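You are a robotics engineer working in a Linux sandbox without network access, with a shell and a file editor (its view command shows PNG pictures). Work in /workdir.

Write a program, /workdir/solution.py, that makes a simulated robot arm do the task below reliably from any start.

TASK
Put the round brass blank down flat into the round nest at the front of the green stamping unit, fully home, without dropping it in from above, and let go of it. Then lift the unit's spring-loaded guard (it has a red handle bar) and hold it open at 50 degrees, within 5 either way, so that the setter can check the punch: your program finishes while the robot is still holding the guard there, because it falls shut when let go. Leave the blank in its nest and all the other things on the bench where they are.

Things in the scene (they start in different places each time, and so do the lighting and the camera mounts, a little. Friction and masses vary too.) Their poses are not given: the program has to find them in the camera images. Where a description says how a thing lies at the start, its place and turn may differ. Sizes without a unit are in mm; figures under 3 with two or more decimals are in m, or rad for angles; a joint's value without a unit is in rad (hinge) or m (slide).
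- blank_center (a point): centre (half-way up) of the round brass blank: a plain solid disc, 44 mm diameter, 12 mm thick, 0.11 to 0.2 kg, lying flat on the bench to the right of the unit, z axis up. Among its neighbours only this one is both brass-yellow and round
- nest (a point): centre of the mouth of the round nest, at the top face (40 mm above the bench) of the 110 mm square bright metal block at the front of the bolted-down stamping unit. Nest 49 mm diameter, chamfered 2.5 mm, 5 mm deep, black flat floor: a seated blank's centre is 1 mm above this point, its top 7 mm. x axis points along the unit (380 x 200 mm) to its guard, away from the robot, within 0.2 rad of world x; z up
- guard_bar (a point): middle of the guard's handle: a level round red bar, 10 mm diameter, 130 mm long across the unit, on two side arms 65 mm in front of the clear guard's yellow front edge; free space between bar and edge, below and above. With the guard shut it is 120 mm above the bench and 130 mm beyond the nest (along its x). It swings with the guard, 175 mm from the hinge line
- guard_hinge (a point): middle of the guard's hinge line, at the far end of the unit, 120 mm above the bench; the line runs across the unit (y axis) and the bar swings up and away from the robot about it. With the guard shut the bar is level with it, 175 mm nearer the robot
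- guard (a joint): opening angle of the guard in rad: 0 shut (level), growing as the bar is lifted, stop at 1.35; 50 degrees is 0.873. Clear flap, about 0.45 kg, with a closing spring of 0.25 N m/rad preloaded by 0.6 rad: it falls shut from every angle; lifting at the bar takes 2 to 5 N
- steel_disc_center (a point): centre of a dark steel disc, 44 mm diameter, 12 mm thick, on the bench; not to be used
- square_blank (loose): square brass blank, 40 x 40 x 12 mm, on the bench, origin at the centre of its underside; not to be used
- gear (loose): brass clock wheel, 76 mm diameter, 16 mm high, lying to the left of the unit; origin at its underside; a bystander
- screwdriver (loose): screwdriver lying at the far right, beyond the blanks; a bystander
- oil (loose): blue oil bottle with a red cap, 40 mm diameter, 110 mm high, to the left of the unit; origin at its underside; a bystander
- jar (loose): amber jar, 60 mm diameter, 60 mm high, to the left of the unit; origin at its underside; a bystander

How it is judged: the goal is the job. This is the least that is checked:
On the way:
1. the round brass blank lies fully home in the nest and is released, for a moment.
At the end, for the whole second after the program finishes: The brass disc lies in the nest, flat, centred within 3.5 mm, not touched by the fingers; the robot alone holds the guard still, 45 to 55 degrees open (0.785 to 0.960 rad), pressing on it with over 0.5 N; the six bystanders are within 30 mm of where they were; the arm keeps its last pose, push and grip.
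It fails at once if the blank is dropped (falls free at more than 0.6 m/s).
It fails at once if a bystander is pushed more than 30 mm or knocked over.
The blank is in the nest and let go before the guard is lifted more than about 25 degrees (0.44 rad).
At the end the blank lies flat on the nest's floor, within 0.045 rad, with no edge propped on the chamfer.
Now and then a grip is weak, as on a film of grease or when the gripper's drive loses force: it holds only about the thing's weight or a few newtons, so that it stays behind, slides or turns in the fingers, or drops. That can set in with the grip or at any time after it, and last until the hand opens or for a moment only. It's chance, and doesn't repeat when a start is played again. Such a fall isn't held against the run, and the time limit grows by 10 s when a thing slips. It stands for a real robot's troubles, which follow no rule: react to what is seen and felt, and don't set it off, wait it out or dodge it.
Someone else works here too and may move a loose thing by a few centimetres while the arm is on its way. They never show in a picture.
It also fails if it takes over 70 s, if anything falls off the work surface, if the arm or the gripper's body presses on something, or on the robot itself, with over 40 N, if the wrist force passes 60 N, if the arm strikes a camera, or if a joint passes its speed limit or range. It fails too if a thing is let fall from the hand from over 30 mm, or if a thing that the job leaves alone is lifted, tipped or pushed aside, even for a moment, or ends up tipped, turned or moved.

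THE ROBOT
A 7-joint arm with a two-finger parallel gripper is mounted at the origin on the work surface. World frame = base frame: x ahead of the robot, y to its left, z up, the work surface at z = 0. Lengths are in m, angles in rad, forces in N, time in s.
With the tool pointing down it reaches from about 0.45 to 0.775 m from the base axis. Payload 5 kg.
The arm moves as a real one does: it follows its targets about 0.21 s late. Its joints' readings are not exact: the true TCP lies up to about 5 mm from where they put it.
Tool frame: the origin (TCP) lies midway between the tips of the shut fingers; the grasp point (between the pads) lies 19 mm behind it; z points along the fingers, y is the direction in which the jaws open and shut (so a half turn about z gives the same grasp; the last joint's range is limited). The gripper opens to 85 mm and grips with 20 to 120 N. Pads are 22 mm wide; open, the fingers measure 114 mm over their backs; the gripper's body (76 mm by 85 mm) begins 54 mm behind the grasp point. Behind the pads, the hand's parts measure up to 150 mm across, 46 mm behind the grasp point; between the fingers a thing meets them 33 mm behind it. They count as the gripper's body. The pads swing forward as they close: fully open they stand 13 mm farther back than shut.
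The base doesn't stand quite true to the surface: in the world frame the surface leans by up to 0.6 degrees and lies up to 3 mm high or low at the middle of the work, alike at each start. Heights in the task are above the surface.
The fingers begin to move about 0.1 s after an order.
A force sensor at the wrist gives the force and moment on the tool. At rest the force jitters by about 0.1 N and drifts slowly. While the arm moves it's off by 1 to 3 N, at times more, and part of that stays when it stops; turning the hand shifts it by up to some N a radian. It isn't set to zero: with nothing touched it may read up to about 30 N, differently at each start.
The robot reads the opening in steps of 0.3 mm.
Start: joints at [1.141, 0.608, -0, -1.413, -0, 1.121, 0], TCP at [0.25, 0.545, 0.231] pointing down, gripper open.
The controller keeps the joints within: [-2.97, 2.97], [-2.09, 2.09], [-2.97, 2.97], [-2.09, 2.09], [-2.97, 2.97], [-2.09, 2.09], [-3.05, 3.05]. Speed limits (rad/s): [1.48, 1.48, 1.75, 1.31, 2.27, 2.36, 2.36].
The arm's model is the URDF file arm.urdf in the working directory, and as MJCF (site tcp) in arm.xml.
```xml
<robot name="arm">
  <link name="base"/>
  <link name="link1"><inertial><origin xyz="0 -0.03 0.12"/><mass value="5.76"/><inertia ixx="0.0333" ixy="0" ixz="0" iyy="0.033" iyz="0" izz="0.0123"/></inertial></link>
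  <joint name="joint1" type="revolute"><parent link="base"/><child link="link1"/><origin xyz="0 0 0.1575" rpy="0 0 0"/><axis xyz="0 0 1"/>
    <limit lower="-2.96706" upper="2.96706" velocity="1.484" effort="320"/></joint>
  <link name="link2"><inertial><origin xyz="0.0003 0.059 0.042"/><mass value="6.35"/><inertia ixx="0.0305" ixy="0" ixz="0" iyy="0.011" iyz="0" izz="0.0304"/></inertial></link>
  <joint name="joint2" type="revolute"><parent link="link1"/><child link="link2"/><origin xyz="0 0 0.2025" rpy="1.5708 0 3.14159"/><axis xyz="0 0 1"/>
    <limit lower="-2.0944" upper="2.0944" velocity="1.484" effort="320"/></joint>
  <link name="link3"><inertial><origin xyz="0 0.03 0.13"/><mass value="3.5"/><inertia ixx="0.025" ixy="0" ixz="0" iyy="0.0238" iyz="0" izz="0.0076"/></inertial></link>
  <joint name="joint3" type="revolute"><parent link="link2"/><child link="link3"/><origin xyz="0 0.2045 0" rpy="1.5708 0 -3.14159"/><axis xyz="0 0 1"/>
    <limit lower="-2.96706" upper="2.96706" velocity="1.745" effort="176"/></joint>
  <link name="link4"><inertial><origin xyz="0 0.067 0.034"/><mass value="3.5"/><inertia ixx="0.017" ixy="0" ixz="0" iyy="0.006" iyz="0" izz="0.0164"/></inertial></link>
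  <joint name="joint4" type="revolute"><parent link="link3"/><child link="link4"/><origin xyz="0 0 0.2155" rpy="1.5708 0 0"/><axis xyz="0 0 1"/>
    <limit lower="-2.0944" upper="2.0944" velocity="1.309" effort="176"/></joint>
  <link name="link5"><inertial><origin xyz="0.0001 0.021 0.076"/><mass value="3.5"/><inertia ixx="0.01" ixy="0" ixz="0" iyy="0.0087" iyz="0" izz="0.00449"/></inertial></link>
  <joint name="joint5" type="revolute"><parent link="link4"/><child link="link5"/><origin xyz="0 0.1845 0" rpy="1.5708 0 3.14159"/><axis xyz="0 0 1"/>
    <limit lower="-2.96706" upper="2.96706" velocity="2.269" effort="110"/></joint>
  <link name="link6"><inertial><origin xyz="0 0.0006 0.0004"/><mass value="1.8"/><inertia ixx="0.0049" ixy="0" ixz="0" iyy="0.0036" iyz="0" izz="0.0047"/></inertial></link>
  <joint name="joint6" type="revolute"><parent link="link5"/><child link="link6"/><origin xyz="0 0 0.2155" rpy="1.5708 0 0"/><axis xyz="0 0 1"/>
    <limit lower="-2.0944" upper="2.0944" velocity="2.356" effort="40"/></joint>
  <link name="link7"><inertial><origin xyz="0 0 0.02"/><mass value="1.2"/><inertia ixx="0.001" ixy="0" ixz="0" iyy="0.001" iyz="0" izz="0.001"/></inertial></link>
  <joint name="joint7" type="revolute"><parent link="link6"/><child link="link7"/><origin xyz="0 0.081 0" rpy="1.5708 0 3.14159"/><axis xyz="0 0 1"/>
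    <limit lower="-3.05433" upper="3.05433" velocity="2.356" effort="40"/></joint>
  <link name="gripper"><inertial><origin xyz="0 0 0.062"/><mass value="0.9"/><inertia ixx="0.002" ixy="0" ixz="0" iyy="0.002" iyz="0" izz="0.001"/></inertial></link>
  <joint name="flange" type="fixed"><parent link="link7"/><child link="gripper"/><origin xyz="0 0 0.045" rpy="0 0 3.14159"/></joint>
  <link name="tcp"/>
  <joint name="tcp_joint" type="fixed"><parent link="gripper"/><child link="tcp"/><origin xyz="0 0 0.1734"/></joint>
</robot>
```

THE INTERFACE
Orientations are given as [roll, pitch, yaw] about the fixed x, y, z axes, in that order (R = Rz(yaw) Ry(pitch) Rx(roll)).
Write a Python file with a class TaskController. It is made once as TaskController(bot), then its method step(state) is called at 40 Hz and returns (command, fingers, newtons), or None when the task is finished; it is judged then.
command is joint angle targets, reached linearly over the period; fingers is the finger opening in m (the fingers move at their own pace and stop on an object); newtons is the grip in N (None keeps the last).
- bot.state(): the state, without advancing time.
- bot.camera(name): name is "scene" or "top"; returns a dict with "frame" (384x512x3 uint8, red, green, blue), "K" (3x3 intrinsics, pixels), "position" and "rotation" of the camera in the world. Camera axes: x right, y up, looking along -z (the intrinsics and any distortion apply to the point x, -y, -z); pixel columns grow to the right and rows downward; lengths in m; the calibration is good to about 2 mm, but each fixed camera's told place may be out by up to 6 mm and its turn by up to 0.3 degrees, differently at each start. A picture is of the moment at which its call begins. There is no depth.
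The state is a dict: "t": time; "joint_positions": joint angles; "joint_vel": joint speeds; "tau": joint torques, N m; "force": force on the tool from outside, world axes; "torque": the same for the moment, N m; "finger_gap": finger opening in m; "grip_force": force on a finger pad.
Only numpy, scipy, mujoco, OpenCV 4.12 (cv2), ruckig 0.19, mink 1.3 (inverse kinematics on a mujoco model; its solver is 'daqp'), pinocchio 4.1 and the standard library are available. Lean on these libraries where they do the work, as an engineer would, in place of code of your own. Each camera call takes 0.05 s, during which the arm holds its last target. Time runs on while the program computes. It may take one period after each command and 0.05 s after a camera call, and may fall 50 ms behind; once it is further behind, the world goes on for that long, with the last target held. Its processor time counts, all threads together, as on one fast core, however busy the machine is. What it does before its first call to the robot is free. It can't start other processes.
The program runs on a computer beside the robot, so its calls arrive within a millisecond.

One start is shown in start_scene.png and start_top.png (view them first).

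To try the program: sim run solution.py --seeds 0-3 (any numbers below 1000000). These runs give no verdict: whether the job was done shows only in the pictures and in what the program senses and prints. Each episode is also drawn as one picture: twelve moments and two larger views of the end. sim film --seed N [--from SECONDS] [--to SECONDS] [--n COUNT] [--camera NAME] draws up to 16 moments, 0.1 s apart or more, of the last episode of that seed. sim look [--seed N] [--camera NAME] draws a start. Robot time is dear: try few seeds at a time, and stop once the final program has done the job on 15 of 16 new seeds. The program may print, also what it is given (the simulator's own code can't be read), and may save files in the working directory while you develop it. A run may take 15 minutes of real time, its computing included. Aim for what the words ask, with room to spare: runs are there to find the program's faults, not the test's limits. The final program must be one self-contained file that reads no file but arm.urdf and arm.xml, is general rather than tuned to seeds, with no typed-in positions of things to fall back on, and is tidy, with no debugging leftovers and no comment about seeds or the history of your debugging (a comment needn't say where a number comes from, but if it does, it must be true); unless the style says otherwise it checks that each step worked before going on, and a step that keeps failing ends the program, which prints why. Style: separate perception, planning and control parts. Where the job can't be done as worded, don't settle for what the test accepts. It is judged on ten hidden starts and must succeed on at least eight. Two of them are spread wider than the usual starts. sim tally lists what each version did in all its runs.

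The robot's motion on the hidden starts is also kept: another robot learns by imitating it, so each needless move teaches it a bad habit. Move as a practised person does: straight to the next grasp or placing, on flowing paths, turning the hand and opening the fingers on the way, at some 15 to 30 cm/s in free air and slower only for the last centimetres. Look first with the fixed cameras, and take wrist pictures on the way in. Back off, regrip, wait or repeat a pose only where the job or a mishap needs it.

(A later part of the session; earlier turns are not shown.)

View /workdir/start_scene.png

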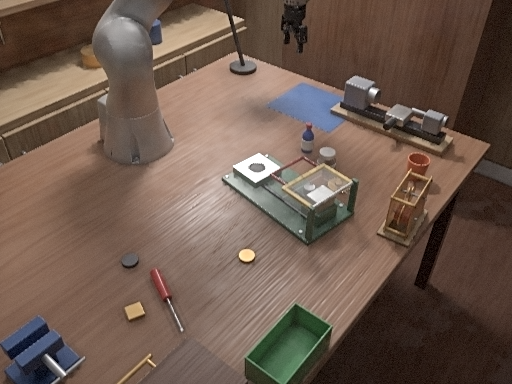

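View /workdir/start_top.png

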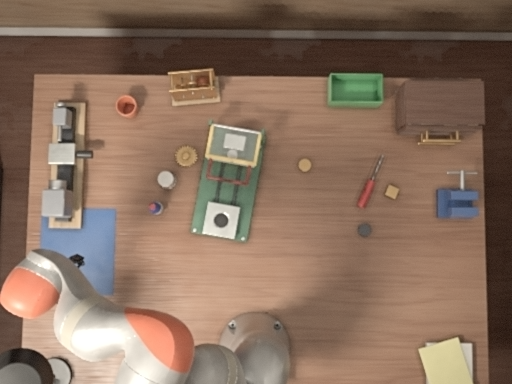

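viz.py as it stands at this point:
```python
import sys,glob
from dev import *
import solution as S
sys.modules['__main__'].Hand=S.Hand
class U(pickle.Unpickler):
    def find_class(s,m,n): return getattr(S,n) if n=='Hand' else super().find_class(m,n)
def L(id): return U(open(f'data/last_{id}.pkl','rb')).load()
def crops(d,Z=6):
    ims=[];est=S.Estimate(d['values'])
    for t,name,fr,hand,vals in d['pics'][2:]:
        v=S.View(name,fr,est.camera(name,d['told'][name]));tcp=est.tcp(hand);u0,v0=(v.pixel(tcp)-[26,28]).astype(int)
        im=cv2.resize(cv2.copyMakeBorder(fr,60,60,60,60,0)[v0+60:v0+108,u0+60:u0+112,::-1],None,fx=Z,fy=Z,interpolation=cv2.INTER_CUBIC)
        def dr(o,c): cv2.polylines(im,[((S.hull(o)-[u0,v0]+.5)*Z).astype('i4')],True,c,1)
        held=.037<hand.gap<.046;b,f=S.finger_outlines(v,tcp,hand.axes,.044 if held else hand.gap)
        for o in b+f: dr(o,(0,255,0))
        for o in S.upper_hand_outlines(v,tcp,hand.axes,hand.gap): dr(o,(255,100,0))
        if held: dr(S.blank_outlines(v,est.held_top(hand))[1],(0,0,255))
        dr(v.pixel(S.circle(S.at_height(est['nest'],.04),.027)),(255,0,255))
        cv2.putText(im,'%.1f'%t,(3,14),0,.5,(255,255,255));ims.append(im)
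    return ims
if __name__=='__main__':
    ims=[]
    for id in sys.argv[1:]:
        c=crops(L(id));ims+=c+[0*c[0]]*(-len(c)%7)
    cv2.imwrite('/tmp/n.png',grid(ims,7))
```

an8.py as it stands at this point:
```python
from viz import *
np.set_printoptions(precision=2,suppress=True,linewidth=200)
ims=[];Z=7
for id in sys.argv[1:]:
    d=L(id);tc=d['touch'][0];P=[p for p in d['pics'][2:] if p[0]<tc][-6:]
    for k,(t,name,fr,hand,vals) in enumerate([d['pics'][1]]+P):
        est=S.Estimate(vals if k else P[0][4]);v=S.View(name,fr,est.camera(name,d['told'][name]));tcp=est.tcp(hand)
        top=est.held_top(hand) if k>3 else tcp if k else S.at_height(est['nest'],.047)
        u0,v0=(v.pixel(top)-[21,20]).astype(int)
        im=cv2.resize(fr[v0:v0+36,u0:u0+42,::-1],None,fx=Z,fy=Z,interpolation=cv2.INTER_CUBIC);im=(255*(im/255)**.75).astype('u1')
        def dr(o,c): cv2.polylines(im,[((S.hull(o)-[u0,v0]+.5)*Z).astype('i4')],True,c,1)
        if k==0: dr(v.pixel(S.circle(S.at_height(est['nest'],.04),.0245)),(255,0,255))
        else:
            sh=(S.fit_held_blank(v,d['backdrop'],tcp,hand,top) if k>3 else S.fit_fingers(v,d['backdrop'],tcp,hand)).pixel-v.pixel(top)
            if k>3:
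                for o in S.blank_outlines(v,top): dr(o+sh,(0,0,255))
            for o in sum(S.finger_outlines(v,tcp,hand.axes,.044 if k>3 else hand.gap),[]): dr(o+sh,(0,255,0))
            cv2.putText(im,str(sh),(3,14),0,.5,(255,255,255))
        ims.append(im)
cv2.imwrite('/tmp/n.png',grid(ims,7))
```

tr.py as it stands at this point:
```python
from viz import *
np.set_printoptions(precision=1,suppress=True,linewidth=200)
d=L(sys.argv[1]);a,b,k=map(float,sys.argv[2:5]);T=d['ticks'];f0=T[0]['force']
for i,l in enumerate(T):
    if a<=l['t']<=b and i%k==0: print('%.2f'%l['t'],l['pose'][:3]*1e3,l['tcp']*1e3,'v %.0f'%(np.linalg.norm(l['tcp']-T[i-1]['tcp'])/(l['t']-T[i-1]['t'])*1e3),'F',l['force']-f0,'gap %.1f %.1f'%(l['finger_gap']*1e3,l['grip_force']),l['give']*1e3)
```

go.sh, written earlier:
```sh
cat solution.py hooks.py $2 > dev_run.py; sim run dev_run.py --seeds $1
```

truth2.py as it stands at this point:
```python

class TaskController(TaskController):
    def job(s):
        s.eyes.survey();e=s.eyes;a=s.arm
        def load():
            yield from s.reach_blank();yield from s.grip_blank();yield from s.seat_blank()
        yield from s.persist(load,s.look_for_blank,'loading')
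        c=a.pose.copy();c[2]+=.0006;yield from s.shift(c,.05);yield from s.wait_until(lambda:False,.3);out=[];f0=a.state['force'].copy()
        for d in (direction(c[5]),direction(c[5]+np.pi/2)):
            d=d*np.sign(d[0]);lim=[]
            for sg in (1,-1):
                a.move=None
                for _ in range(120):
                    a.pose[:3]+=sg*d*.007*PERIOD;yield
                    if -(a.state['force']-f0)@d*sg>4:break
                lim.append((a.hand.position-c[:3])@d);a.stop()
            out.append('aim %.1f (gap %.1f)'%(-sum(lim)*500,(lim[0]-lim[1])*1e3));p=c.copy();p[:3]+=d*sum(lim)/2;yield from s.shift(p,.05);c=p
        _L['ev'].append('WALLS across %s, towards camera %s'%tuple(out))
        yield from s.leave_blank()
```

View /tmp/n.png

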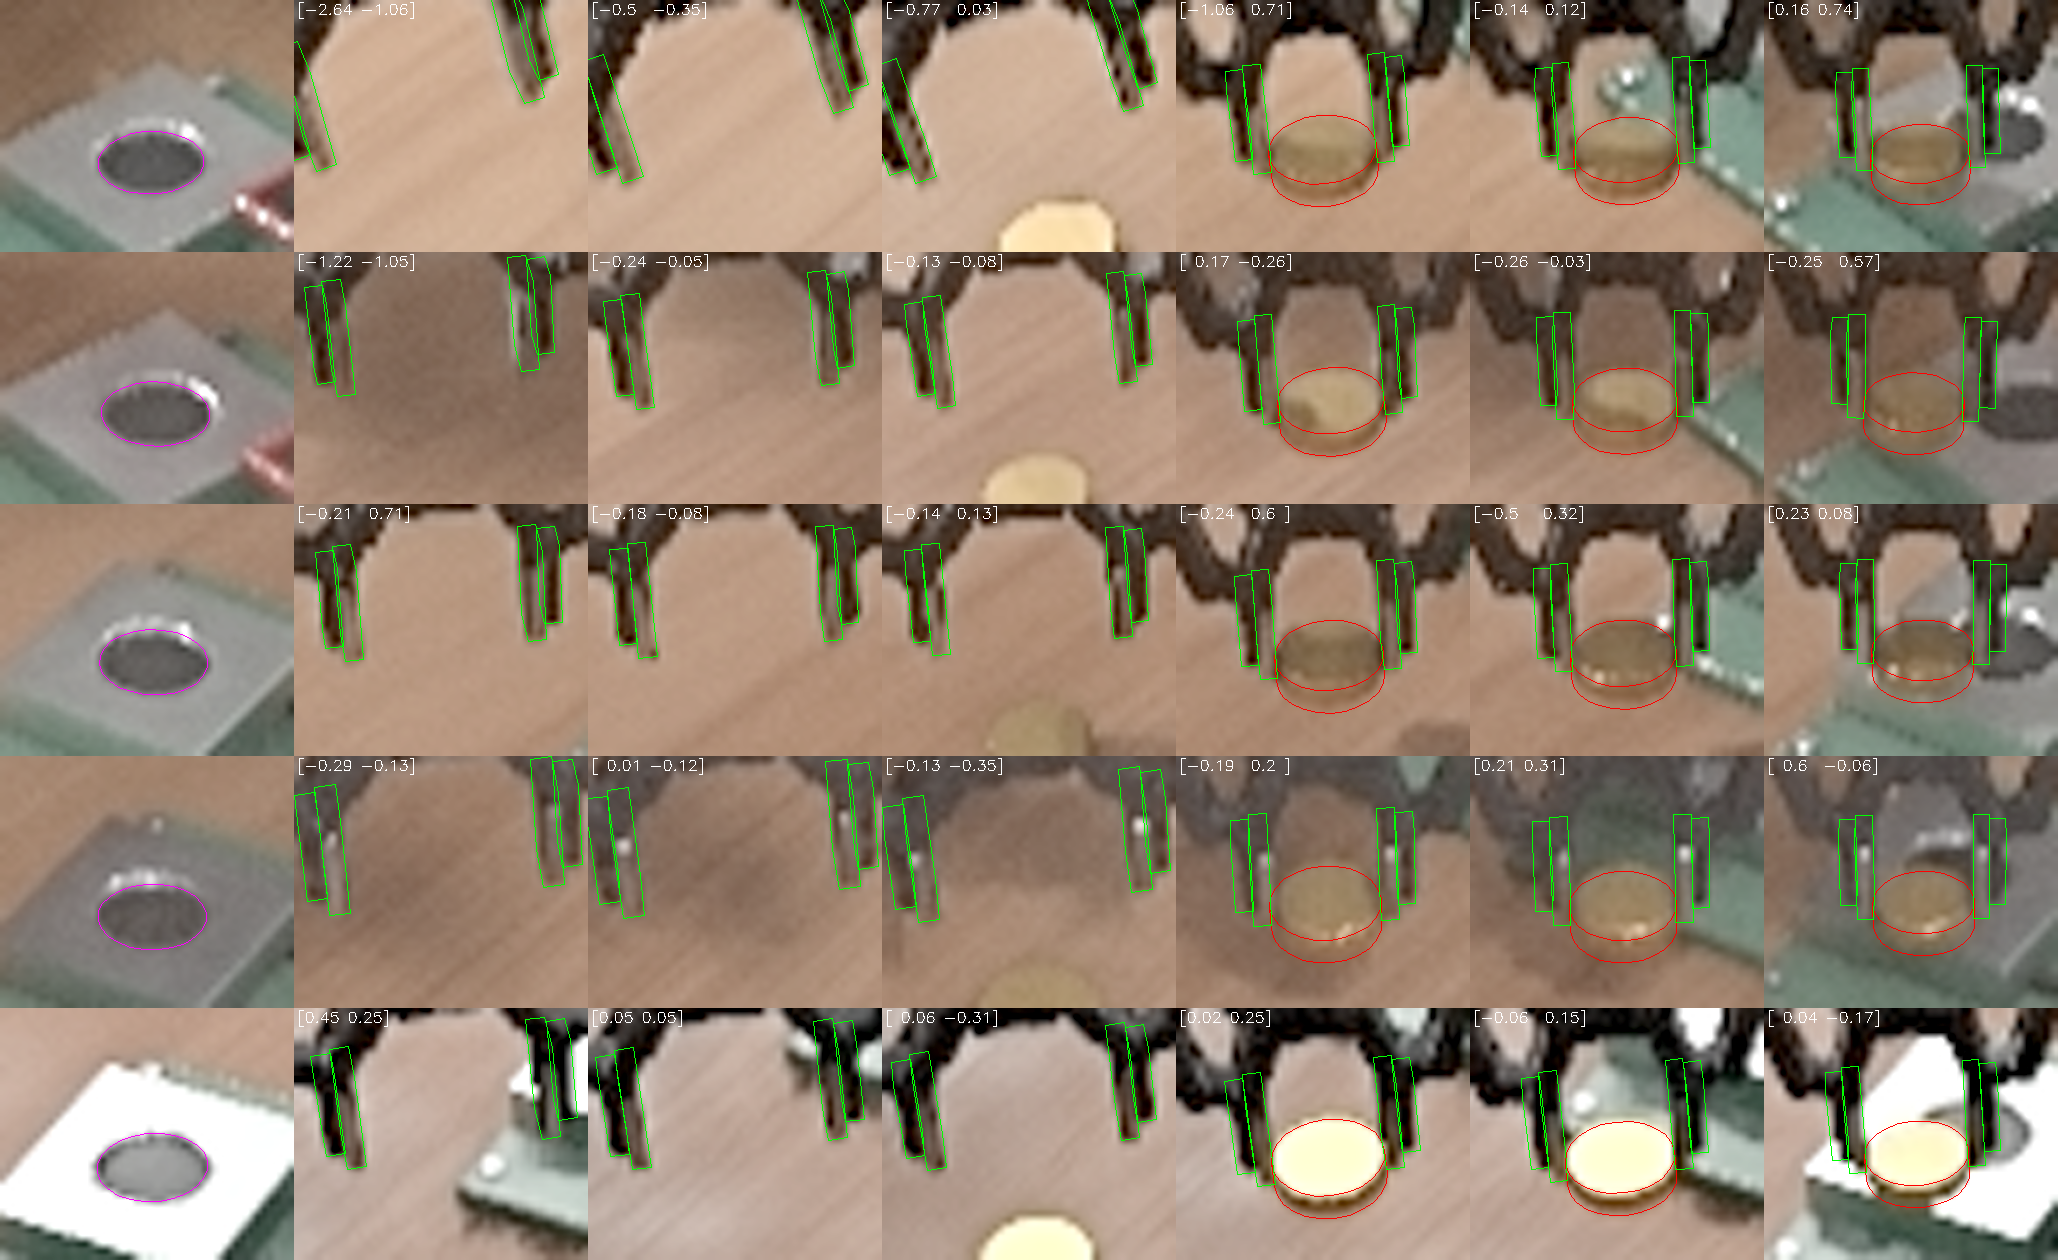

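```bash
cd /workdir; cat > bundle.py <<'E'
from viz import *
import mujoco
from scipy.optimize import least_squares
np.set_printoptions(precision=2,suppress=True,linewidth=220)
m=mujoco.MjModel.from_xml_path('arm.xml');md=mujoco.MjData(m)
def jac(q):
    md.qpos[:]=q;mujoco.mj_forward(m,md);J=np.zeros((3,7));mujoco.mj_jacSite(m,md,J,None,0);return J
runs=[]
for f in sorted(glob.glob('data/last_*.pkl')):
    d=L(f[10:-4]);est=S.Estimate(d['values']);T={round(l['t'],3):l for l in d['ticks']};obs=[]
    for t,name,fr,hand,vals in d['pics'][2:-1]:
        if name!='scene' or hand.gap<.05: continue
        v=S.View(name,fr,est.camera(name,d['told'][name]));tcp=est.tcp(hand)
        s=S.fit_fingers(v,d['backdrop'],tcp,hand)
        if s is None or np.abs(s.pixel-v.pixel(tcp)).max()>2.5: continue
        l=T[round(t,3)];J=jac(l['joint_positions']);obs.append((hand.position,J,J@l['joint_vel'],s.pixel,s.doubt,t,hand.axes))
    class Bot:
        def camera(s,n): k=n=='scene';K,p,R=d['told'][n];return dict(frame=d['pics'][k][2],K=K,position=p,rotation=Rot.from_matrix(R).as_euler('xyz'))
    P=S.Perception(Bot());rec=[];ti=P.take_in
    def ti2(v,po,seen): rec.append((v.name,seen));return ti(v,po,seen)
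    P.take_in=ti2;P.survey();runs.append((f[10:-4],d['told'],obs,rec,np.r_[P.best['nest'],P.best['blank']]))
def solve(use,verbose=False):
    sig=np.r_[[.003*('q' in use)]*7,[.003*('c' in use)]*2,.02*('t' in use),.1*('k' in use),.003*('f' in use),[.003*('x' in use)]*2,.003*('z' in use)]+1e-9;G=len(sig)
    def res(x,split=False):
        g=x[:G]*sig;out=[x[:G]];det=[]
        for i,(id,told,obs,rec,nb) in enumerate(runs):
            y=x[G+16*i:G+16*i+16];e=S.Estimate(np.r_[y[:12]*.003,np.zeros(12)]);out.append(y[:12]);M={n:e.camera(n,told[n]) for n in told};K=told['scene'][0]
            def pr(n,p):
                u=S.project(M[n],p)
                if n=='scene': w=(u-K[:2,2])/K[0,0];u=u+K[0,0]*w*g[10]*(w@w)
                return u
            p=nb+y[12:]*.001
            for (n,s),pt in zip(rec,[[*p[:2],.04]]*2+[[*p[2:],.012]]*2): out.append((pr(n,np.array(pt))-s.pixel)/s.doubt)
            for pos,J,vel,px,db,t,ax in obs:
                dq=J@g[:7];w=pos+np.r_[dq[:2]+g[7:9]+(ax[:,:2]@g[12:14])[:2],g[11]-S.SURFACE@[*pos[:2],1]+g[14]*pos[2]/.15]+vel*g[9];r=px-pr('scene',w);out.append(r/db);det.append((id,round(t,1),pos*1e3,vel*1e3,r))
        return (g,det) if split else np.concatenate(out)
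    r=least_squares(res,np.zeros(G+16*len(runs)),loss='soft_l1',f_scale=2,max_nfev=12);g,det=res(r.x,True)
    print(use,'cost %.1f'%r.cost,'rms',np.sqrt(np.mean([k[-1]**2 for k in det],0)),g*1e3)
    if verbose:
        for k in det: print(*k)
for u in('','q','qc','qct','qck','qcf','qcx','qcz'): solve(u)
solve('qctkfxz',True)
E
OMP_NUM_THREADS=1 python bundle.py
```

```text
 cost 94.7 rms [0.24 0.23] [-0. -0. -0.  0. -0.  0.  0. -0. -0. -0.  0. -0. -0.  0. -0.]
q cost 68.2 rms [0.24 0.22] [-1.47  0.55 -2.41 -1.85  0.48  0.6   0.   -0.    0.    0.   -0.    0.   -0.   -0.    0.  ]
qc cost 62.4 rms [0.25 0.21] [-0.73  0.24 -1.74 -0.24  0.75 -0.4   0.   -1.89 -0.1  -0.   -0.    0.    0.    0.    0.  ]
qct cost 63.2 rms [0.23 0.22] [-0.61  0.01 -1.29  0.05  0.24 -0.5   0.   -2.08 -0.42 -1.05  0.    0.    0.   -0.    0.  ]
qck cost 64.6 rms [0.23 0.22] [-0.72  0.5  -1.72 -0.6   0.37 -0.16  0.   -1.54 -0.19 -0.   22.57 -0.   -0.    0.   -0.  ]
qcf cost 63.1 rms [0.25 0.21] [-0.76  0.7  -1.81 -0.72  0.52 -0.12 -0.   -0.37 -1.15 -0.   -0.    1.29 -0.    0.    0.  ]
qcx cost 54.2 rms [0.24 0.2 ] [-0.83  0.39 -1.73 -0.21  0.69 -0.53  0.   -2.72 -0.59  0.    0.    0.    0.33 -0.95 -0.  ]
qcz cost 62.6 rms [0.25 0.21] [-0.77  0.51 -1.75 -0.3   0.63 -0.42  0.   -1.68 -0.19 -0.   -0.   -0.    0.   -0.    0.16]
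qctkfxz cost 61.6 rms [0.23 0.21] [-0.65  0.28 -1.49 -0.75  0.06  0.02 -0.   -1.35 -2.18 -0.63 17.59  1.89  0.24 -1.25 -0.77]
359705 3.0 [426.22 -63.07 189.9 ] [  18.53 -277.79  -29.75] [-0.09 -0.18]
359705 3.4 [ 432.09 -159.66  176.42] [  17.03 -274.98  -47.61] [ 0.02 -0.02]
359705 3.6 [ 435.69 -219.47  159.33] [  13.78 -248.15 -121.87] [0.06 0.15]
359705 3.8 [ 437.91 -261.16  125.15] [   4.48 -162.22 -216.04] [ 0.01 -0.11]
359705 4.1 [ 438.56 -287.15   62.72] [   3.86  -45.82 -206.18] [ 0.1  -0.07]
359705 9.5 [461.91  75.09  98.33] [ 35.96  -3.04 168.64] [ 0.12 -0.26]
370478 2.8 [441.77  26.99 191.31] [  95.24 -259.48  -32.58] [-0.09 -0.04]
370478 3.1 [477.5  -70.31 176.01] [  93.89 -259.52  -52.15] [-0.18  0.13]
370478 3.3 [ 495.87 -120.42  160.87] [  85.08 -235.37 -115.09] [-0.17 -0.18]
370478 3.5 [ 511.78 -164.37  122.43] [  53.61 -143.83 -220.68] [-0.01  0.37]
370478 3.8 [ 520.07 -183.65   65.22] [  13.55  -34.74 -212.02] [0.09 0.24]
370478 8.9 [424.95  77.12  98.34] [ 36.73  -3.49 168.61] [ 0.   -0.03]
374831 3.0 [450.16 -21.87 190.47] [  73.12 -268.54  -31.96] [0.04 0.02]
374831 3.3 [ 476.1  -115.17  176.72] [  75.58 -269.15  -47.16] [ 0.01 -0.21]
374831 3.5 [ 492.13 -173.05  159.82] [  66.29 -240.07 -119.12] [0.08 0.23]
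374831 3.7 [ 503.07 -213.69  125.95] [  42.29 -160.3  -211.81] [0.26 0.37]
374831 4.0 [ 508.69 -240.83   63.41] [   7.82  -44.86 -209.36] [0.37 0.27]
374831 13.6 [426.13  42.59  98.95] [ 34.68   6.36 167.69] [ 0.14 -0.07]
374848 2.6 [414.85  63.49 191.21] [  36.7  -274.37  -35.15] [ 0.24 -0.28]
374848 2.9 [427.61 -32.13 176.2 ] [  37.04 -274.75  -49.91] [0.31 0.17]
374848 3.1 [434.64 -84.98 161.29] [  32.6  -246.73 -113.02] [0.08 0.19]
374848 3.4 [ 440.84 -131.67  123.42] [  26.06 -152.21 -217.75] [-0.02  0.13]
374848 3.6 [ 449.59 -147.04   61.07] [  24.06   -5.44 -206.21] [-0.02  0.34]
374848 13.1 [444.84 120.77  98.89] [ 36.91   5.57 169.24] [-0.12  0.34]
386228 3.7 [ 419.27 -234.62  188.58] [ -37.97 -276.56  -26.43] [-0.02 -0.05]
386228 4.1 [ 406.41 -330.87  176.52] [ -35.8  -270.76  -45.4 ] [ 0.2 -0. ]
386228 4.3 [ 398.41 -390.61  160.25] [ -33.41 -247.49 -117.5 ] [ 0.02 -0.02]
386228 4.5 [ 392.53 -432.57  126.82] [ -20.62 -162.18 -213.52] [-0.24 -0.44]
386228 4.8 [ 394.24 -459.43   64.44] [  11.44  -42.38 -208.65] [-0.62 -0.22]
386228 15.4 [412.06 132.63  97.12] [ 32.06  -5.51 162.35] [-1.16  0.15]
391552 3.0 [444.8  -13.12 189.45] [ -99.04 -260.01  -30.87] [-0.13  0.07]
391552 3.4 [ 409.74 -103.33  175.82] [ -99.09 -257.52  -48.05] [ 0.24 -0.4 ]
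391552 3.6 [ 390.44 -152.96  161.05] [ -88.96 -231.55 -112.12] [ 0.02 -0.29]
391552 3.8 [ 373.52 -196.78  123.2 ] [ -54.52 -146.56 -220.4 ] [-0.07 -0.23]
391552 4.1 [ 367.76 -221.93   61.1 ] [  -9.1   -43.43 -204.29] [-0.05 -0.22]
391552 15.4 [464.88 106.68  98.26] [ 35.61  -5.69 166.16] [-0.24 -0.02]
401600 3.1 [426.48 -69.34 190.3 ] [   9.61 -277.85  -28.74] [-0.15  0.06]
401600 3.5 [ 429.58 -173.02  176.06] [   6.61 -275.69  -51.47] [-0.02  0.07]
401600 3.7 [ 431.08 -226.45  161.46] [   3.57 -251.   -112.2 ] [-0.03  0.17]
401600 3.9 [ 429.81 -269.98  123.54] [ -15.99 -128.35 -220.48] [0.02 0.08]
401600 4.1 [ 425.52 -285.38   66.27] [ -17.45   -5.64 -211.57] [-0.06 -0.14]
401600 9.3 [426.22  27.75  98.46] [ 35.45   1.32 167.65] [-0.09  0.17]
404063 3.4 [ 527.39 -120.06  189.62] [ 108.36 -257.52  -28.  ] [0.1  0.01]
404063 3.7 [ 564.63 -209.89  176.94] [ 105.62 -256.47  -46.16] [ 0.02 -0.11]
404063 3.9 [ 587.73 -265.7   160.72] [  95.31 -231.61 -116.38] [0.   0.18]
404063 4.2 [ 605.3  -308.88  122.07] [  61.42 -142.45 -220.71] [0.14 0.11]
404063 4.4 [ 614.8  -331.62   64.94] [  15.44  -49.22 -210.75] [ 0.05 -0.23]
404063 14.7 [428.57 116.65  98.69] [ 37.74   7.11 169.32] [ 0.14 -0.52]
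```

```bash
cd /workdir; cat > an10.py <<'E'
from viz import *
np.set_printoptions(precision=2,suppress=True,linewidth=220)
for f in sorted(glob.glob('data/last_*.pkl')):
    d=L(f[10:-4]);ref=d['pics'][1][2].mean(-1).astype('f4');o=[]
    for t,name,fr,hand,vals in d['pics'][2:]:
        if name!='scene':continue
        r=(slice(290,384),slice(0,340));W=np.eye(2,3,dtype='f4')
        _,W=cv2.findTransformECC(ref[r],fr.mean(-1).astype('f4')[r],W,cv2.MOTION_TRANSLATION);o.append(W[:,2])
    print(f[10:-4],np.array(o).T)
E
python an10.py
```

```text
359705 [[-0.03 -0.03 -0.01 -0.01 -0.01 -0.   -0.01 -0.02 -0.01 -0.02]
 [ 0.    0.02  0.03  0.02  0.05  0.03  0.03  0.02  0.01  0.02]]
370478 [[ 0.01 -0.    0.01 -0.01 -0.   -0.01 -0.01  0.    0.01 -0.  ]
 [-0.01 -0.01 -0.01 -0.02 -0.02 -0.02 -0.02 -0.   -0.   -0.02]]
374831 [[-0.01 -0.02 -0.01  0.03 -0.03 -0.03 -0.02 -0.02 -0.02 -0.01]
 [-0.01  0.06  0.09  0.1   0.15  0.1   0.06  0.03  0.02  0.02]]
374848 [[0.02 0.01 0.01 0.01 0.01 0.01 0.01 0.01 0.02 0.01]
 [0.01 0.01 0.01 0.01 0.01 0.01 0.01 0.   0.   0.  ]]
386228 [[ 0.01  0.04  0.05 -0.02 -0.01  0.02  0.02  0.02  0.01  0.02]
 [ 0.04  0.05  0.05  0.11  0.16  0.05  0.04  0.04  0.04  0.04]]
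391552 [[ 0.   -0.    0.02  0.01  0.   -0.   -0.01  0.    0.   -0.   -0.  ]
 [ 0.    0.01  0.01  0.    0.05  0.    0.01 -0.    0.    0.    0.  ]]
401600 [[-0.01 -0.02 -0.03 -0.   -0.03 -0.03 -0.02 -0.01 -0.02 -0.03]
 [ 0.01  0.02  0.03  0.01  0.04  0.    0.02  0.01  0.    0.01]]
404063 [[ 0.    0.01  0.01  0.02  0.01  0.01  0.01  0.    0.    0.01]
 [ 0.03  0.02  0.02  0.02  0.04 -0.   -0.   -0.01 -0.01 -0.02]]
```

```bash
cd /workdir; mkdir -p gt; python - <<'E'
s=open('truth2.py').read()
s=s.replace("        _L['ev'].append('WALLS","        _L['centre']=Hand(c[:3].copy(),a.hand.axes,.044)\n        _L['ev'].append('WALLS")
s=s.replace("for d in (direction(c[5]),direction(c[5]+np.pi/2)):","for d in (direction(c[5]+np.pi/2),direction(c[5])):").replace("'WALLS across %s, towards camera %s'","'WALLS towards camera %s, across %s'")
open('truth2.py','w').write(s)
E
for i in 374848 386228 391552 374831 404063; do cp data/last_$i.pkl gt/; done; sh go.sh 12,15,19,21,22,23,10 truth2.py | grep -v -e drawn -e peaks
```

```text
seed 12: ran (30.47 s, 0.15 s of it while the program computed)
  printed:
    8.6 s: the blank stopped short of the nest's floor
    16.9 s: the blank does not go into the nest
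    20.5 s: the blank stopped short of the nest's floor
    0.0 nest -0.04,-0.02~0.23 | 0.0 nest -1.05,3.92~0.25 | 0.0 blan 0.40,-0.20~0.25 | 3.8 fing 0.79,0.12~0.27 | 4.0 fing -0.02,-0.03~0.39 | 4.2 fing 0.05,-0.28~0.29 | 6.9 held 0.68,0.50~0.34 | 7.2 held -0.03,-0.01~0.32 | 7.5 held -0.21,-0.24~0.35 | TOUCH 8.6 above floor 4.68 off [-0.  0.] | DOUBT held | 8.6 blan 0.32~0.00 | 8.9 held -0.36,-0.44~0.27 | TOUCH 9.8 above floor 5.46 off [ 2.  -1.5] | 10.2 held 0.21,-0.35~0.26 | TOUCH 11.1 above floor 5.75 off [-2.  -3.5] | 11.5 held -0.20,-0.11~0.26 | TOUCH 12.6 above floor 5.18 off [1.4 4. ] | 13.0 held 0.27,-0.14~0.26 | TOUCH 14.1 above floor 5.78 off [ 3. -5.] | 14.4 held -0.14,-0.03~0.26 | TOUCH 15.5 above floor 5.77 off [-5.   1.5] | 15.9 held 0.16,-0.02~0.26 | TOUCH 16.9 above floor 5.94 off [5.5 0.5] | 17.9 fing 0.01,0.35~0.40 | 18.3 fing 0.06,0.13~0.38 | 19.5 held -0.23,-0.01~0.27 | TOUCH 20.5 above floor 4.84 off [-0.  0.] | DOUBT held | 20.5 blan 0.16~0.00 | 20.9 held 0.16,-0.08~0.27 | TOUCH 21.8 above floor 5.26 off [ 2. -3.] | 22.2 held -0.19,0.02~0.26 | TOUCH 23.9 above floor 0.38 off [-2.5  3. ] | WALLS towards camera aim 1.8 (gap 5.3), across aim -1.1 (gap 5.6) | SEAT 1.1 [ 0.2 -1.1] | weight 0.2 off [82.6 67.6] | barF close [-0.5  0.3  0.1] max 35 end 2 gap 56.1 kin 2.1
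    id 383151 nest [379.3 213.3] blank [375.4 216.7  47. ] arm [ 1.4  0.1 -0. ] held [-0.2  0.1 -7.4] cpu [377.   47.8  44.   42.5]
seed 15: ran (16.97 s, 0.15 s of it while the program computed)
  printed:
    0.0 nest 0.09,0.03~0.23 | 0.0 nest 0.94,0.96~0.28 | 0.0 blan -0.13,-0.13~0.25 | 3.4 fing -0.02,-1.64~0.38 | 3.6 fing -0.28,-0.06~0.38 | 3.8 fing -0.32,0.37~0.41 | 6.0 held -0.40,1.42~0.32 | 6.2 held -0.05,0.93~0.30 | 6.7 held 0.29,0.15~0.30 | TOUCH 8.6 above floor -1.59 off [ 0. -0.] | WALLS towards camera aim -14.0 (gap 4.9), across aim 1.2 (gap 5.6) | SEAT 2.1 [ 1.  -1.8] | weight 3.7 off [-21.7 -29.7] | barF close [-0.4  0.7  0. ] max 48 end 1 gap 56.1 kin 2.0
    id 404554 nest [446.8 211.1] blank [ 541.2 -163.7   12. ] arm [-3.1 -0.9  0.1] held [ 2.6  0.2 -6.8] cpu [343.2  39.   37.2  36.7]
seed 19: ran (16.34 s, 0.14 s of it while the program computed)
  printed:
    8.4 s: the blank stopped short of the nest's floor
    0.0 nest 0.31,0.02~0.22 | 0.0 nest -3.42,-0.30~0.24 | 0.0 blan -0.47,-0.22~0.25 | 3.9 fing 0.88,-1.83~0.28 | 4.1 fing -0.39,-0.27~0.34 | 4.4 fing -0.44,0.25~0.27 | 6.6 held -0.52,1.02~0.32 | 6.9 held -0.71,0.85~0.33 | 7.3 held -0.04,0.91~0.32 | TOUCH 8.4 above floor 4.14 off [ 0. -0.] | DOUBT held | 8.4 blan 0.86~0.00 | 8.8 held -0.78,-1.67~0.31 | TOUCH 10.3 above floor 1.00 off [ 1. -1.] | WALLS towards camera aim 1.0 (gap 4.6), across aim 2.1 (gap 5.6) | SEAT 1.0 [ 0.9 -0.6] | weight 0.1 off [21.7 26.9] | barF close [-0.1  0.6 -0.1] max 31 end 1 gap 56.1 kin 1.9
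    id 396501 nest [469.6  50.8] blank [ 411.8 -351.7   12. ] arm [-3.4  1.3  0. ] held [ 2.4  0.3 -8.1] cpu [366.   35.9  32.8  32.2]
seed 21: ran (19.45 s, 0.15 s of it while the program computed)
  printed:
    9.8 s: the blank stopped short of the nest's floor
    0.0 nest -0.35,-0.27~0.23 | 0.0 nest -3.69,-0.22~0.25 | 0.0 blan 0.33,0.69~0.27 | 4.5 fing 1.11,0.22~0.26 | 4.7 fing -0.01,-0.04~0.25 | 5.0 fing 0.11,0.01~0.27 | 8.1 held 0.83,-0.36~0.28 | 8.3 held 0.20,-0.10~0.28 | 8.8 held 0.24,-0.79~0.29 | TOUCH 9.8 above floor 4.48 off [0. 0.] | DOUBT held | 9.8 blan 0.52~0.00 | 10.2 held 0.03,-0.08~0.28 | TOUCH 11.0 above floor 5.38 off [ 2. -3.] | 11.4 held -0.13,0.02~0.28 | TOUCH 13.1 above floor 0.46 off [-2.  3.] | WALLS towards camera aim 1.4 (gap 5.3), across aim 1.2 (gap 5.6) | SEAT 5.3 [ 3.8 -3.7] | weight 0.1 off [16.9 52.3] | barF close [-0.3  0.6  0.1] max 27 end 1 gap 56.1 kin 2.1
    id 401166 nest [466.2 121.4] blank [ 466.3 -509.5   12. ] arm [2.8 0.9 0. ] held [-0.6 -0.1 -7.6] cpu [382.1  38.2  37.2  31.3]
seed 22: ran (16.11 s, 0.13 s of it while the program computed)
  printed:
    0.0 nest -0.36,0.08~0.23 | 0.0 nest -0.30,0.19~0.23 | 0.0 blan 0.73,-0.22~0.25 | 4.1 fing -1.50,-0.93~0.26 | 4.3 fing -0.12,-0.07~0.26 | 4.6 fing -0.15,-0.19~0.26 | 7.1 held 0.14,0.03~0.29 | 7.4 held 0.55,0.19~0.28 | 7.8 held 0.31,0.14~0.28 | TOUCH 9.5 above floor -0.01 off [-0. -0.] | WALLS towards camera aim 1.6 (gap 5.6), across aim -0.5 (gap 5.6) | SEAT 2.8 [ 2.5 -1.1] | weight -0.1 off [94.  17.3] | barF close [0.  0.2 0. ] max 27 end 1 gap 56.1 kin 2.2
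    id 369901 nest [454.2  86.5] blank [ 584.2 -380.8   12. ] arm [-0.  -1.9  0.1] held [-0.2 -0.1 -7.1] cpu [327.1  31.1  30.4  30.2]
seed 23: ran (15.54 s, 0.14 s of it while the program computed)
  printed:
    0.0 nest 0.05,-0.36~0.22 | 0.0 nest -0.00,-0.11~0.24 | 0.0 blan 0.42,0.50~0.26 | 3.9 fing -0.67,0.83~0.32 | 4.1 fing -0.02,-0.24~0.29 | 4.4 fing -0.03,-0.31~0.30 | 6.4 held -0.28,0.02~0.32 | 6.7 held -0.11,0.12~0.31 | 7.1 held 1.02,0.02~0.31 | TOUCH 8.8 above floor -0.23 off [-0.  0.] | WALLS towards camera aim -0.6 (gap 5.4), across aim 0.7 (gap 5.6) | SEAT 1.0 [0.9 0.3] | weight 0.1 off [51.3 31.7] | barF close [0.  0.3 0.1] max 29 end 3 gap 56.1 kin 1.8
    id 381736 nest [449.6  32.5] blank [ 498.3 -326.1   12. ] arm [ 0.8 -1.7 -0. ] held [-0.3  0.1 -7.1] cpu [326.5  31.   27.4  25.7]
seed 10: ran (15.73 s, 0.13 s of it while the program computed)
  printed:
    0.0 nest -0.30,0.05~0.23 | 0.0 nest 2.44,1.16~0.27 | 0.0 blan -0.18,1.03~0.23 | 3.9 fing 0.29,-0.18~0.24 | 4.1 fing -0.13,-0.09~0.25 | 4.4 fing 0.02,-0.11~0.47 | 6.6 held 0.27,0.16~0.23 | 6.9 held 0.29,0.01~0.24 | 7.3 held 0.23,-0.02~0.25 | TOUCH 9.0 above floor 0.13 off [-0. -0.] | WALLS towards camera aim 0.8 (gap 5.4), across aim -0.9 (gap 5.7) | SEAT 0.6 [ 0.4 -0.5] | weight 0.3 off [-26.2 -10.5] | barF close [-0.6  0.8 -0. ] max 26 end 1 gap 56.1 kin 2.2
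    id 371207 nest [480.5  96.5] blank [ 624.8 -293.2   12. ] arm [ 0.7 -0.8  0. ] held [-0.  -0.1 -7. ] cpu [331.9  38.5  33.8  28.9]
7 run
```

```bash
cd /workdir; for i in 383151 404554 396501 401166 369901 381736 371207; do cp data/last_$i.pkl gt/; done; python an8.py 383151 404554 396501 401166 369901 381736; python tr.py 404554 4.2 11.5 4
```

View /tmp/n.png

```text
4.20 [ 543.2 -162.6    6. ] [ 543.  -162.5    9.9] v 38 F [-0.3 -0.8 -0.7] gap 66.0 0.0 [0. 0. 0.]
4.30 [ 543.2 -162.6    6. ] [ 543.1 -162.6    7.6] v 16 F [-0.4 -1.1  0.2] gap 66.0 0.0 [0. 0. 0.]
4.40 [ 543.2 -162.6    6. ] [ 543.1 -162.6    6.6] v 6 F [ 0.1 -1.   0.1] gap 63.6 0.0 [0. 0. 0.]
4.50 [ 543.2 -162.6    6. ] [ 543.1 -162.6    6.3] v 3 F [-0. -1.  0.] gap 49.2 0.0 [0. 0. 0.]
4.60 [ 543.2 -162.6    6. ] [ 543.3 -162.6    6.4] v 2 F [-3.1 -0.1 15.6] gap 41.6 38.4 [0. 0. 0.]
4.70 [ 543.2 -162.6    6.7] [ 543.3 -162.7    6.4] v 0 F [-3.4 -0.  16.4] gap 41.6 38.4 [0. 0. 0.]
4.80 [ 543.1 -162.4   10.9] [ 543.2 -162.6    6.3] v 1 F [ 0.4 -0.9 -0.8] gap 41.3 42.4 [0. 0. 0.]
4.90 [ 542.6 -161.    19.5] [ 543.  -162.5    7.5] v 22 F [ 0.3 -1.1 -1.8] gap 42.0 30.4 [0. 0. 0.]
5.00 [ 540.7 -155.9   31.5] [ 542.9 -162.1   11.7] v 55 F [ 0.3 -1.  -1.8] gap 42.0 27.9 [0. 0. 0.]
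5.10 [ 536.6 -144.5   44.2] [ 542.2 -160.2   19.3] v 94 F [-0.  -2.2 -1.2] gap 42.0 27.8 [0. 0. 0.]
5.20 [ 529.9 -126.1   54.5] [ 540.3 -154.8   29.7] v 134 F [ 1.  -2.  -1.7] gap 42.0 27.8 [0. 0. 0.]
5.30 [ 521.8 -103.6   60.9] [ 536.7 -144.1   40.9] v 176 F [ 1.1 -2.2 -0.8] gap 42.0 27.8 [0. 0. 0.]
5.40 [513.4 -80.3  64.1] [ 531.1 -127.7   50.6] v 212 F [ 1.2 -2.1  0.5] gap 42.0 27.8 [0. 0. 0.]
5.50 [505.  -56.8  65.5] [ 524.  -107.4   57.5] v 232 F [ 0.3 -1.2 -0.4] gap 42.0 27.8 [0. 0. 0.]
5.60 [497.2 -33.   66.6] [516.2 -85.2  61.7] v 242 F [ 0.4 -2.2 -3.1] gap 42.0 27.8 [0. 0. 0.]
5.70 [490.1  -9.1  67.5] [508.2 -62.2  64.2] v 247 F [ 0.2 -1.4 -1.1] gap 42.0 27.8 [0. 0. 0.]
5.80 [483.5  15.   68.3] [500.4 -38.7  65.8] v 249 F [-0.2 -1.  -0.9] gap 42.0 27.8 [0. 0. 0.]
5.90 [475.   51.5  69.1] [493.2 -14.9  67. ] v 249 F [-0.  -0.6 -2. ] gap 42.0 27.8 [0. 0. 0.]
6.05 [469.7  77.5  69.6] [483.5  21.1  68.3] v 239 F [-0.  -0.8 -0.5] gap 42.0 27.8 [0. 0. 0.]
6.15 [464.1 109.6  69.9] [477.7  45.5  68.9] v 256 F [ 0.4 -1.3 -0.7] gap 42.0 27.8 [0. 0. 0.]
6.30 [459.3 141.2  69.6] [470.   84.   69.5] v 247 F [-0.3 -1.8 -0.3] gap 42.0 27.8 [0. 0. 0.]
6.40 [455.4 165.8  68.2] [465.7 108.8  69.6] v 256 F [ 0.7 -2.4 -1.4] gap 42.0 27.8 [0. 0. 0.]
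6.50 [452.6 185.9  65.6] [461.5 134.1  69.2] v 254 F [ 0.4 -1.1 -1.8] gap 42.0 27.8 [0. 0. 0.]
6.65 [449.6 206.8  59.2] [456.  168.7  66.9] v 225 F [-0.5  0.2 -1.4] gap 42.0 27.8 [0. 0. 0.]
6.75 [448.  213.8  53.5] [453.2 186.7  64. ] v 170 F [-0.5  0.1 -0.8] gap 42.0 27.8 [0. 0. 0.]
6.85 [447.8 215.5  49.2] [450.8 200.3  59.8] v 128 F [-0.7  0.7 -1. ] gap 42.0 27.8 [0. 0. 0.]
6.95 [447.8 215.6  47.9] [449.1 208.6  55. ] v 80 F [-0.5  0.6 -1.3] gap 42.0 27.8 [0. 0. 0.]
7.05 [447.8 215.6  47.2] [448.3 212.7  51.3] v 42 F [-0.3 -0.4 -1.4] gap 42.0 27.8 [0. 0. 0.]
7.15 [447.8 215.6  46.5] [447.9 214.4  49.1] v 22 F [ 0.  -0.7 -1.6] gap 42.0 27.8 [0. 0. 0.]
7.25 [447.8 215.6  45.8] [447.8 215.1  47.8] v 13 F [ 0.2 -1.2 -1. ] gap 42.0 27.8 [0. 0. 0.]
7.35 [447.8 215.6  45.1] [447.8 215.4  46.8] v 9 F [ 0.3 -1.  -1.2] gap 42.0 27.8 [0. 0. 0.]
7.45 [447.8 215.6  44.4] [447.8 215.5  46. ] v 8 F [-0.  -1.  -1.1] gap 42.0 27.8 [0. 0. 0.]
7.55 [447.8 215.6  43.7] [447.8 215.5  45.3] v 7 F [-0.1 -1.  -0.8] gap 42.0 27.8 [0. 0. 0.]
7.65 [447.8 215.6  43. ] [447.7 215.5  44.6] v 7 F [-0.2 -1.3 -0.5] gap 42.0 27.9 [0. 0. 0.]
7.75 [447.8 215.6  42.3] [447.7 215.5  43.9] v 7 F [-0.1 -0.7 -0.7] gap 42.0 22.8 [0. 0. 0.]
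7.85 [447.8 215.6  41.6] [447.8 215.6  43.2] v 6 F [-0.1 -1.7  2.3] gap 42.0 16.9 [0. 0. 0.]
7.95 [447.8 215.6  40.9] [447.8 215.5  42.5] v 7 F [-0.4 -1.8  3. ] gap 41.6 27.0 [0. 0. 0.]
8.05 [447.8 215.6  40.2] [447.8 215.6  41.9] v 7 F [-0.7 -1.5  3.5] gap 41.6 30.2 [0. 0. 0.]
8.15 [447.8 215.6  39.5] [447.8 215.6  41.2] v 7 F [-0.7 -1.6  3.9] gap 41.6 33.1 [0. 0. 0.]
8.25 [447.8 215.6  38.8] [447.8 215.5  40.5] v 7 F [-0.6 -1.7  4. ] gap 41.6 35.8 [0. 0. 0.]
8.35 [447.8 215.6  38.1] [447.8 215.6  39.8] v 7 F [-0.7 -1.3  3.5] gap 42.0 29.5 [0. 0. 0.]
8.45 [447.8 215.6  37.4] [447.8 215.6  39.1] v 7 F [-0.5 -1.6  3.5] gap 42.3 27.9 [0. 0. 0.]
8.55 [447.8 215.6  38.8] [447.8 215.6  38.4] v 7 F [-1.1 -1.9  9.8] gap 42.3 30.9 [0. 0. 0.]
8.65 [447.8 215.6  39.3] [448.1 215.7  38.2] v 2 F [-0.5 -1.  13.9] gap 42.7 26.1 [0. 0. 0.]
8.75 [447.8 215.6  39.4] [447.9 215.6  38.5] v 5 F [-0.  -1.  -1.1] gap 42.7 18.4 [0. 0. 0.]
8.85 [447.8 215.6  39.4] [447.8 215.5  38.9] v 4 F [ 0.1 -0.9 -1.3] gap 42.7 21.7 [0. 0. 0.]
8.95 [447.8 215.6  39.4] [447.8 215.5  39.1] v 2 F [-0.  -0.8 -1.2] gap 42.3 27.6 [0. 0. 0.]
9.05 [448.  215.3  39.4] [447.8 215.5  39.3] v 1 F [ 0.1 -0.8 -0.9] gap 42.3 27.8 [0. 0. 0.]
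9.15 [448.4 214.7  39.4] [447.8 215.5  39.3] v 2 F [ 0.1 -0.7 -1.3] gap 42.3 27.8 [0. 0. 0.]
9.25 [448.8 214.1  39.4] [448.  215.2  39.3] v 4 F [-0.1 -0.8 -0.9] gap 42.3 27.8 [0. 0. 0.]
9.35 [449.2 213.5  39.4] [448.3 214.7  39.3] v 6 F [ 0.2 -0.9 -1.3] gap 42.3 27.8 [0. 0. 0.]
9.45 [449.6 213.   39.4] [448.7 214.2  39.3] v 6 F [-0.2 -0.8 -1.2] gap 42.3 27.8 [0. 0. 0.]
9.55 [450.  212.4  39.4] [449.1 213.7  39.3] v 7 F [-0.  -1.  -1.3] gap 42.3 27.8 [0. 0. 0.]
9.65 [450.4 211.8  39.4] [449.5 213.1  39.3] v 7 F [-0.1 -0.7 -1.1] gap 42.3 27.8 [0. 0. 0.]
9.75 [450.8 211.2  39.4] [449.8 212.6  39.3] v 6 F [-1.6  0.  -0.9] gap 42.3 27.8 [0. 0. 0.]
9.85 [451.2 210.7  39.4] [450.1 212.   39.3] v 7 F [-1.4  0.6 -0.7] gap 42.3 27.8 [0. 0. 0.]
9.95 [451.6 210.1  39.4] [450.5 211.4  39.3] v 8 F [-1.2  0.1 -0.7] gap 42.3 27.8 [0. 0. 0.]
10.05 [452.  209.5  39.4] [451.  210.8  39.3] v 7 F [-0.8  0.1 -0.5] gap 42.3 27.8 [0. 0. 0.]
10.15 [452.4 208.9  39.4] [451.4 210.3  39.3] v 7 F [-1.3 -0.2  0.1] gap 42.0 27.8 [0. 0. 0.]
10.25 [452.8 208.4  39.4] [451.8 209.7  39.3] v 7 F [-0.7 -0.7  0.5] gap 42.0 27.8 [0. 0. 0.]
10.35 [453.2 207.8  39.4] [452.3 209.1  39.4] v 9 F [ 2.6 -4.3 -0.5] gap 40.6 30.7 [0. 0. 0.]
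10.45 [453.6 207.2  39.4] [453.6 206.8  39.6] v 6 F [  9.6 -24.9   9.6] gap 37.2 40.9 [0. 0. 0.]
10.55 [454.  206.6  39.4] [453.8 206.6  39.6] v 3 F [  6.5 -19.    9.9] gap 37.2 40.0 [0. 0. 0.]
10.65 [454.4 206.1  39.4] [454.  206.4  39.5] v 3 F [  3.6 -13.7  10. ] gap 37.2 39.1 [0. 0. 0.]
10.75 [454.8 205.5  39.4] [454.2 206.2  39.5] v 3 F [ 0.9 -8.4 10. ] gap 37.2 38.1 [0. 0. 0.]
10.85 [455.2 204.9  39.4] [454.4 206.   39.5] v 3 F [-1.5 -3.4 10.5] gap 36.8 37.2 [0. 0. 0.]
10.95 [455.6 204.3  39.4] [454.7 205.7  39.5] v 5 F [-1.7  0.3  9.6] gap 36.8 36.8 [0. 0. 0.]
11.05 [456.  203.7  39.4] [455.2 205.2  39.6] v 7 F [-1.3  0.8  9. ] gap 36.8 36.8 [0. 0. 0.]
11.15 [456.4 203.2  39.4] [455.6 204.7  39.6] v 7 F [-1.2  0.8  9.1] gap 36.8 36.8 [0. 0. 0.]
11.25 [456.8 202.6  39.4] [456.  204.1  39.6] v 7 F [-1.1  0.8  9.2] gap 36.8 36.8 [0. 0. 0.]
11.35 [457.2 202.   39.4] [456.4 203.5  39.6] v 7 F [-1.   0.4  8.9] gap 36.8 36.8 [0. 0. 0.]
11.45 [457.6 201.4  39.4] [456.8 203.   39.6] v 7 F [-1.1  0.4  9.1] gap 36.8 36.8 [0. 0. 0.]
```

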